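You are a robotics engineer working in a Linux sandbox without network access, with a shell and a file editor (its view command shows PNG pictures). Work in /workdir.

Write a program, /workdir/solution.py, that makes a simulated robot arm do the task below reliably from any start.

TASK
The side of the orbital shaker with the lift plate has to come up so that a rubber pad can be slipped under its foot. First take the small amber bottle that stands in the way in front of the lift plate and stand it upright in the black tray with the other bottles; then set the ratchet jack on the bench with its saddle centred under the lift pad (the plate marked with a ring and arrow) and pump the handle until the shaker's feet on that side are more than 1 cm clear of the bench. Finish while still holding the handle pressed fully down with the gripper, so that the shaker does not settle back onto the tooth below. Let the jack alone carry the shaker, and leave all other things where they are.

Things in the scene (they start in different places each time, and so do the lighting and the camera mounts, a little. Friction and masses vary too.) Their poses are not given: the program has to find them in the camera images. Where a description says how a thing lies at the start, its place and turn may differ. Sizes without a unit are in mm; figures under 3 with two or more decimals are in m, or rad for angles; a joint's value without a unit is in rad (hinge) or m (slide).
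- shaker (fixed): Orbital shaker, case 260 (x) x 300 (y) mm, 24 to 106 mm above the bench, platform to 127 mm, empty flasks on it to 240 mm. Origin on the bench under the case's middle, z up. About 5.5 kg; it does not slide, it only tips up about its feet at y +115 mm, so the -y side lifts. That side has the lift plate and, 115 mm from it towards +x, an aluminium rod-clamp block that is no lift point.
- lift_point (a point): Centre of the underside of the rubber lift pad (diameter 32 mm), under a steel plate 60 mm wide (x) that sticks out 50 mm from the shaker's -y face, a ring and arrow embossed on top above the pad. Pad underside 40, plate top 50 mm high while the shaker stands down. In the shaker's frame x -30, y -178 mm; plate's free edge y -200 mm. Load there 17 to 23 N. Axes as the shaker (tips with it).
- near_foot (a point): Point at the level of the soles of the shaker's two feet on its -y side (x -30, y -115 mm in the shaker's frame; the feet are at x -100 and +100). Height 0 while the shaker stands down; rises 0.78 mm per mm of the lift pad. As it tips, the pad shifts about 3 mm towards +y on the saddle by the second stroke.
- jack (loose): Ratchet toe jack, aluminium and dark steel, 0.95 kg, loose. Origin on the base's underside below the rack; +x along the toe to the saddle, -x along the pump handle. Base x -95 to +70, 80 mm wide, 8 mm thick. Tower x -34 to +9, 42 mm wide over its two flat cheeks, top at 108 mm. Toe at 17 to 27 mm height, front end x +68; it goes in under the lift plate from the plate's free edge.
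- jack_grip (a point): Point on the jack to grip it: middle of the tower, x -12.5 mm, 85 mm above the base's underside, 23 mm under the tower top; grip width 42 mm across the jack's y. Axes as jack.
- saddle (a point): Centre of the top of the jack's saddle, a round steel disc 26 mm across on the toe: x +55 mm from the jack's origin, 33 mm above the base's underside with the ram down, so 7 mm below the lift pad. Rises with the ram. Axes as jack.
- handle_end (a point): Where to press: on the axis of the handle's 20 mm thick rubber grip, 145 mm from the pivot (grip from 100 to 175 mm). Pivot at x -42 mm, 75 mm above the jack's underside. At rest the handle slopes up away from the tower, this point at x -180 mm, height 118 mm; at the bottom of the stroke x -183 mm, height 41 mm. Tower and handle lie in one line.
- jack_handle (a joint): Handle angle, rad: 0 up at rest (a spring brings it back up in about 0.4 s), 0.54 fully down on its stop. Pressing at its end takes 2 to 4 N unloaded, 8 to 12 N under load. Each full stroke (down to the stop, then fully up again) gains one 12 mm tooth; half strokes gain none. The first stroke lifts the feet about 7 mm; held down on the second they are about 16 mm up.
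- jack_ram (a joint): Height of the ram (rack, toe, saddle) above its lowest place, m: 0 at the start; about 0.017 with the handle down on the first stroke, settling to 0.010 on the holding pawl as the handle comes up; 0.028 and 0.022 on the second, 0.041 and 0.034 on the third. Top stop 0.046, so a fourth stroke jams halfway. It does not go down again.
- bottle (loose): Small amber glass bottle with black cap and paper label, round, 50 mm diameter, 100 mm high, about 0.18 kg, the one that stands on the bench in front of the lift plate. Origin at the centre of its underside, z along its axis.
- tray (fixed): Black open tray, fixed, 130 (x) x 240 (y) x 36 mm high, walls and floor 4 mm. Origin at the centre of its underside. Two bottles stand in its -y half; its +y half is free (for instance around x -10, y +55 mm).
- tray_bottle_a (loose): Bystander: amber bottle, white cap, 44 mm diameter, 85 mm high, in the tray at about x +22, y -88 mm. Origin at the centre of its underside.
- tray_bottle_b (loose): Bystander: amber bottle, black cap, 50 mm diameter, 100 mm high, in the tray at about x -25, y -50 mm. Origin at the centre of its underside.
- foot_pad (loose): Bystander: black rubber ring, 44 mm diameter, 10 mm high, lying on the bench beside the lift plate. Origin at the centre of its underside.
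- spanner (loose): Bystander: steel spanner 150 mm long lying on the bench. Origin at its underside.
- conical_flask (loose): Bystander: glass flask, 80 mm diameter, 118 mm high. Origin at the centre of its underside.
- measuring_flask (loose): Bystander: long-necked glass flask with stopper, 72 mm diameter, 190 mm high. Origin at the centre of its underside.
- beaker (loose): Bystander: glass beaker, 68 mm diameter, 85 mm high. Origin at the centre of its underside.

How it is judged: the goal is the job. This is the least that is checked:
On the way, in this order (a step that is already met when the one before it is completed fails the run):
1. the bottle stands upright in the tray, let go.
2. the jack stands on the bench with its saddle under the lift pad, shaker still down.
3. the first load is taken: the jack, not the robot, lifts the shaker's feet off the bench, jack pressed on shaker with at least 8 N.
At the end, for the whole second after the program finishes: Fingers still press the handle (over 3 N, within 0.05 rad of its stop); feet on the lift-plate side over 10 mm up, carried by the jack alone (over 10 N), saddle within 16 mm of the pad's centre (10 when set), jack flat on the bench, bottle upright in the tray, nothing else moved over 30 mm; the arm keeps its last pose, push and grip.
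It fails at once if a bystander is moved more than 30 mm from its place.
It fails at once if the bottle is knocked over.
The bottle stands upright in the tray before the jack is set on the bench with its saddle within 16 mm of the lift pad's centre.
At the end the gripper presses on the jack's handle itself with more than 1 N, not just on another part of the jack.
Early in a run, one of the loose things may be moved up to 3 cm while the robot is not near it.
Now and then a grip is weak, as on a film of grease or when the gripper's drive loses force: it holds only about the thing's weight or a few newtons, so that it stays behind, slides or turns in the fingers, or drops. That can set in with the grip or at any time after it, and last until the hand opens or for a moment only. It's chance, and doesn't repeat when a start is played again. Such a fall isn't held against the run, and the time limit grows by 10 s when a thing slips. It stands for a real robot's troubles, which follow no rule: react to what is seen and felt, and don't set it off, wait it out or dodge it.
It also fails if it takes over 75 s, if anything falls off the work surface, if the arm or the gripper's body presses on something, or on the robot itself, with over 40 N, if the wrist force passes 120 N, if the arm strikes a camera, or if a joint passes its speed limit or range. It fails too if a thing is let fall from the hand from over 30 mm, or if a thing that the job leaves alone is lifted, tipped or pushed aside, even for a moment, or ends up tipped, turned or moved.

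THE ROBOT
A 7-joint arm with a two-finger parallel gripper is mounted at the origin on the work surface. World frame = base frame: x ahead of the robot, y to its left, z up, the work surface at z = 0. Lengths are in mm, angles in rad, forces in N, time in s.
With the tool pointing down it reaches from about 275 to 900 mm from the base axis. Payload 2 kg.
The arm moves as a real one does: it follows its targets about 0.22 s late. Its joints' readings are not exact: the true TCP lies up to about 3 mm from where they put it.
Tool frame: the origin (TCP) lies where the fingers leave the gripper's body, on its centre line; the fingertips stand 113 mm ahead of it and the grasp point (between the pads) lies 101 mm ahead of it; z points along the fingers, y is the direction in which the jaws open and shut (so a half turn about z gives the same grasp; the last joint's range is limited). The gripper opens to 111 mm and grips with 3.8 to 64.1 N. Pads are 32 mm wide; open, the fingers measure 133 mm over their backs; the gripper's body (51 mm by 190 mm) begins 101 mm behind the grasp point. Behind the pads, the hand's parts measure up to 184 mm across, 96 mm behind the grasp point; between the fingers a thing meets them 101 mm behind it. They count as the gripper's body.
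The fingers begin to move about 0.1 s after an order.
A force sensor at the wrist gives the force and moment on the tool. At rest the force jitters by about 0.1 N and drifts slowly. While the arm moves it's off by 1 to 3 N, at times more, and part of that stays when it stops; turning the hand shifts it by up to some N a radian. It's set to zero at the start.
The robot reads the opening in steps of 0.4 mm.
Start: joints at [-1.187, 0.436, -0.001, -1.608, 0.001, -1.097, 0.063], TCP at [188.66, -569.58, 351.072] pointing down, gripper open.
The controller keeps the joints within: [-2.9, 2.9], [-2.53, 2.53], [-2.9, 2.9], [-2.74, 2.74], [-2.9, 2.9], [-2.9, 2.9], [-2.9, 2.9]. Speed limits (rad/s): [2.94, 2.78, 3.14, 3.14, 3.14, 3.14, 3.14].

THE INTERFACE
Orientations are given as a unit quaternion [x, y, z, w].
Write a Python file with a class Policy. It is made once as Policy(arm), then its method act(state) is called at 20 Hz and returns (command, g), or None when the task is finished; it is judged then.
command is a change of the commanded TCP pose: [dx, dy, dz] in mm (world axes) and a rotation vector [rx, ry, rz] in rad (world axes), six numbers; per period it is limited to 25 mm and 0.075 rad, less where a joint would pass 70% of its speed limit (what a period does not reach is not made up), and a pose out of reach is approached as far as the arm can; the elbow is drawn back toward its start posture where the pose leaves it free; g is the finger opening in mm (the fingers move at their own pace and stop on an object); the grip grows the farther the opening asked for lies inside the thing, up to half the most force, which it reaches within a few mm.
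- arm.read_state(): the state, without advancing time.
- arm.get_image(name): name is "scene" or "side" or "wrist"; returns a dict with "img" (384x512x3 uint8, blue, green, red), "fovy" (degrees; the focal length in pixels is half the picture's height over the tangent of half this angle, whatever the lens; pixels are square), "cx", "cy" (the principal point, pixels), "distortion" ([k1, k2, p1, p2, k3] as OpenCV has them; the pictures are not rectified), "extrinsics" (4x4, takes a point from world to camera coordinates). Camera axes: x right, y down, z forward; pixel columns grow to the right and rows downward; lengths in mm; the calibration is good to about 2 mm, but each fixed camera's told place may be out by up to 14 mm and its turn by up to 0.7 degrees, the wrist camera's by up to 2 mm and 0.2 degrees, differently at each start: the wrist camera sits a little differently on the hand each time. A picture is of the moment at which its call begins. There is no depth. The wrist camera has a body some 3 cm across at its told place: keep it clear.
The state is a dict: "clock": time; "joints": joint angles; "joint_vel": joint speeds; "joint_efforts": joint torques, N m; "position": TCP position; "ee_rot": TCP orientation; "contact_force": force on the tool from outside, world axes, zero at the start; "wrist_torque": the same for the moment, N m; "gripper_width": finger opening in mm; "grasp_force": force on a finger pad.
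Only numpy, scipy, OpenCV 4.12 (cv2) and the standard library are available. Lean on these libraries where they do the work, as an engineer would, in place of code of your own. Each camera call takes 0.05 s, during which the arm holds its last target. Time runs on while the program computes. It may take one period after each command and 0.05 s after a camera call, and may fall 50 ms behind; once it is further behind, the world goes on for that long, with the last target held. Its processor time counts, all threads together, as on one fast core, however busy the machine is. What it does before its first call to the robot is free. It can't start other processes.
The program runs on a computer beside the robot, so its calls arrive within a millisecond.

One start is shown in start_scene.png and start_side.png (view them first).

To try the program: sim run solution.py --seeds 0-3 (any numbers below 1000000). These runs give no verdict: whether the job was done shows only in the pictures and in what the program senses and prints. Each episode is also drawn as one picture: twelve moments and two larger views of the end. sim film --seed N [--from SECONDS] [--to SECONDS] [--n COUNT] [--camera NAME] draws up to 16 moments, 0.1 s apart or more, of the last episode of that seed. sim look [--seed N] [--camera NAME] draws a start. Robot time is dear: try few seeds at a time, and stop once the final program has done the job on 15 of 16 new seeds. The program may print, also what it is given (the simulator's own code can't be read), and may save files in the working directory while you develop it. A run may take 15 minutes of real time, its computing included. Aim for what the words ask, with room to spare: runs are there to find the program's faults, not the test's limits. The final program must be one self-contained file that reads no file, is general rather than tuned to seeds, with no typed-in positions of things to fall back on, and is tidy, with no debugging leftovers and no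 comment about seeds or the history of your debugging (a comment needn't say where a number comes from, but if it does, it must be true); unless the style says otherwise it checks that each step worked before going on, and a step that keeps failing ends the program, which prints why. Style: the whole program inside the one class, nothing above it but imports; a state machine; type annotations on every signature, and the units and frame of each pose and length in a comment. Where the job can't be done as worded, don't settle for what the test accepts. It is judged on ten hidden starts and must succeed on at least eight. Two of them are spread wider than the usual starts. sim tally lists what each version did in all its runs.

```bash
cd /workdir; ls -la; sim --help; nproc; python3 -V
```

View /workdir/start_scene.png

View /workdir/start_side.png

```text
total 528
drwxr-xr-x  3 agent agent   4096 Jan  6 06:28 .
drwxr-xr-x 23 root  root    4096 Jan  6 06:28 ..
drwxr-xr-x  2 agent agent   4096 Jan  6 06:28 pics
-rw-r--r--  1 agent agent 276070 Jan  1  1970 start_scene.png
-rw-r--r--  1 agent agent 245899 Jan  1  1970 start_side.png
usage: sim [-h] {run,look,film,tally} ...

positional arguments:
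  {run,look,film,tally}

options:
  -h, --help            show this help message and exit
4
Python 3.13.15
```

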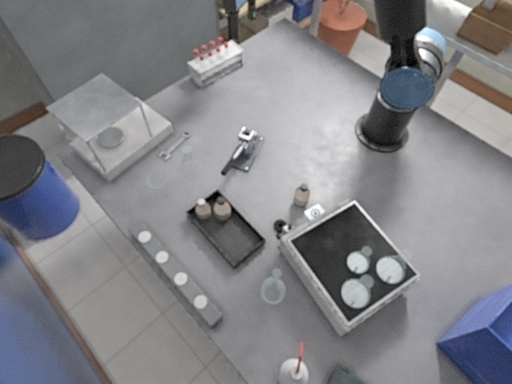

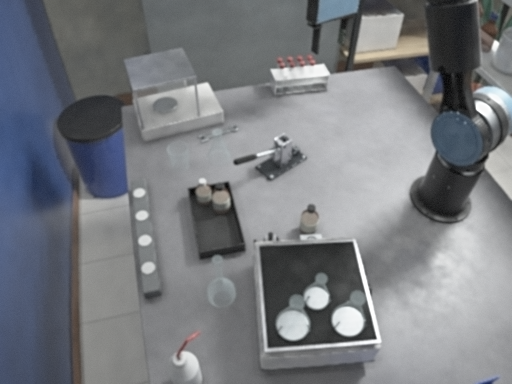

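```bash
cd /workdir; for c in run look film tally; do sim $c --help; done; ls pics; sim look --seed 1; sim look --seed 1 --camera wrist; ls pics; python3 -c "import cv2,scipy,numpy;print(cv2.__version__,scipy.__version__,numpy.__version__)"; pip list 2>/dev/null
```

```text
usage: sim run [-h] [--seeds SEEDS] [--film] program

positional arguments:
  program

options:
  -h, --help     show this help message and exit
  --seeds SEEDS
  --film
usage: sim look [-h] [--seed SEED] [--camera CAMERA]

options:
  -h, --help       show this help message and exit
  --seed SEED
  --camera CAMERA
usage: sim film [-h] [--seed SEED] [--from START] [--to STOP] [--n N]
                [--camera CAMERA]

options:
  -h, --help       show this help message and exit
  --seed SEED
  --from START
  --to STOP
  --n N
  --camera CAMERA
usage: sim tally [-h] [program]

positional arguments:
  program

options:
  -h, --help  show this help message and exit
picture: /workdir/pics/look_1.png
picture: /workdir/pics/look_2.png
look_1.png
look_2.png
4.12.0 1.16.1 2.3.5
```

View /workdir/pics/look_1.png

View /workdir/pics/look_2.png

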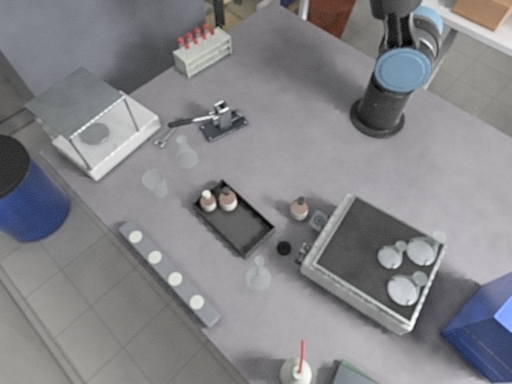

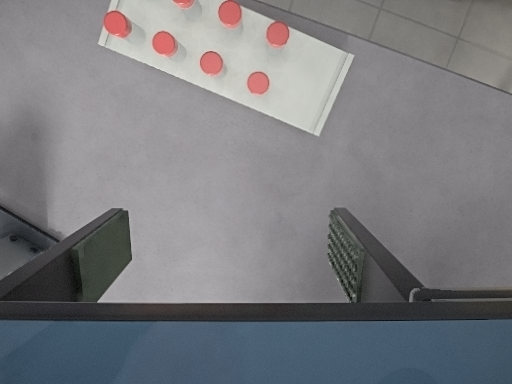

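```bash
cd /workdir; mkdir -p d; cat > probe0.py <<'E'
import numpy as np, pickle, os, time
class Policy:
    def __init__(s, arm):
        s.arm=arm
    def act(s, st):
        d={n:s.arm.get_image(n) for n in ("scene","side","wrist")}
        d['st']=st
        k=len([f for f in os.listdir('d') if f.startswith('start')])
        pickle.dump(d,open('d/start_%d_%d.pkl'%(time.time()*1000,os.getpid()),'wb'))
        np.set_printoptions(precision=3,suppress=True)
        for n in ("scene","side","wrist"):
            print(n,{k:v for k,v in d[n].items() if k!='img'})
        print(st, os.getcwd())
        return None
E
time sim run probe0.py --seeds 0-1; ls d pics
```

```text
seed 0: ran (1.45 s)
  peaks (forces smoothed over 0.04 s; joint_speed as a share of its limit): {'wrist_N': 0.04, 'joint_speed': 0.0}
  printed:
    scene {'fovy': 56.19751321924316, 'cx': 252.28201475868244, 'cy': 187.60883380750184, 'distortion': array([0.031, 0.   , 0.   , 0.   , 0.   ]), 'extrinsics': array([[  -0.723,    0.691,    0.013,  471.567],
           [   0.596,    0.633,   -0.493, -232.406],
           [  -0.349,   -0.349,   -0.87 , 1370.853],
           [   0.   ,    0.   ,    0.   ,    1.   ]])}
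    side {'fovy': 50.080266095791515, 'cx': 254.68327554696552, 'cy': 188.8651615305186, 'distortion': array([-0.143,  0.   ,  0.   ,  0.   ,  0.   ]), 'extrinsics': array([[  -0.971,    0.237,    0.021,  591.104],
           [   0.164,    0.731,   -0.662,   41.556],
           [  -0.173,   -0.64 ,   -0.749, 1236.753],
           [   0.   ,    0.   ,    0.   ,    1.   ]])}
    wrist {'fovy': 55.19594420874922, 'cx': 255.9917792438006, 'cy': 190.70691255646892, 'distortion': array([-0.033,  0.   ,  0.   ,  0.   ,  0.   ]), 'extrinsics': array([[ -0.949,  -0.314,   0.   , -14.68 ],
           [ -0.307,   0.927,   0.217, 557.059],
           [ -0.069,   0.206,  -0.976, 569.661],
           [  0.   ,   0.   ,   0.   ,   1.   ]])}
    {'clock': 0.0, 'joints': array([-1.187,  0.437, -0.001, -1.608,  0.001, -1.097,  0.063]), 'joint_vel': array([-0.001, -0.   , -0.001,  0.   ,  0.   ,  0.002,  0.   ]), 'joint_efforts': array([ -0.014, -39.124,  -2.02 ,  15.232,  -0.693,  -0.001,   0.014]), 'position': array([ 188.724, -569.572,  350.651]), 'ee_rot': array([ 0.811, -0.585, -0.   , -0.   ]), 'contact_force': array([0., 0., 0.]), 'wrist_torque': array([-0.004, -0.002, -0.006]), 'grasp_force': 0.0, 'gripper_width': 111.078} /workdir
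seed 1: ran (1.45 s)
  peaks (forces smoothed over 0.04 s; joint_speed as a share of its limit): {'wrist_N': 0.04, 'joint_speed': 0.0}
  printed:
    scene {'fovy': 56.19751321924316, 'cx': 252.28201475868244, 'cy': 187.60883380750184, 'distortion': array([0.031, 0.   , 0.   , 0.   , 0.   ]), 'extrinsics': array([[  -0.695,    0.719,    0.006,  462.293],
           [   0.625,    0.608,   -0.489, -272.124],
           [  -0.355,   -0.336,   -0.872, 1331.275],
           [   0.   ,    0.   ,    0.   ,    1.   ]])}
    side {'fovy': 50.080266095791515, 'cx': 254.68327554696552, 'cy': 188.8651615305186, 'distortion': array([-0.143,  0.   ,  0.   ,  0.   ,  0.   ]), 'extrinsics': array([[  -0.961,    0.276,   -0.012,  586.6  ],
           [   0.215,    0.719,   -0.66 ,    7.807],
           [  -0.174,   -0.637,   -0.751, 1257.903],
           [   0.   ,    0.   ,    0.   ,    1.   ]])}
    wrist {'fovy': 55.19594420874922, 'cx': 255.9917792438006, 'cy': 190.70691255646892, 'distortion': array([-0.033,  0.   ,  0.   ,  0.   ,  0.   ]), 'extrinsics': array([[ -0.949,  -0.314,   0.   , -14.68 ],
           [ -0.307,   0.927,   0.217, 557.06 ],
           [ -0.069,   0.206,  -0.976, 569.66 ],
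           [  0.   ,   0.   ,   0.   ,   1.   ]])}
    {'clock': 0.0, 'joints': array([-1.187,  0.437, -0.001, -1.608,  0.001, -1.097,  0.063]), 'joint_vel': array([-0.001,  0.   ,  0.002,  0.001,  0.001,  0.001,  0.001]), 'joint_efforts': array([ -0.012, -39.108,  -2.013,  15.251,  -0.679,   0.005,   0.014]), 'position': array([ 188.723, -569.573,  350.649]), 'ee_rot': array([ 0.811, -0.585, -0.   , -0.   ]), 'contact_force': array([0., 0., 0.]), 'wrist_torque': array([ 0.006, -0.013,  0.004]), 'grasp_force': 0.0, 'gripper_width': 111.078} /workdir
2 run
d:
start_1799216931216_991.pkl
start_1799216931957_990.pkl

pics:
look_1.png
look_2.png

real	0m3.445s
user	0m0.023s
sys	0m0.004s
```

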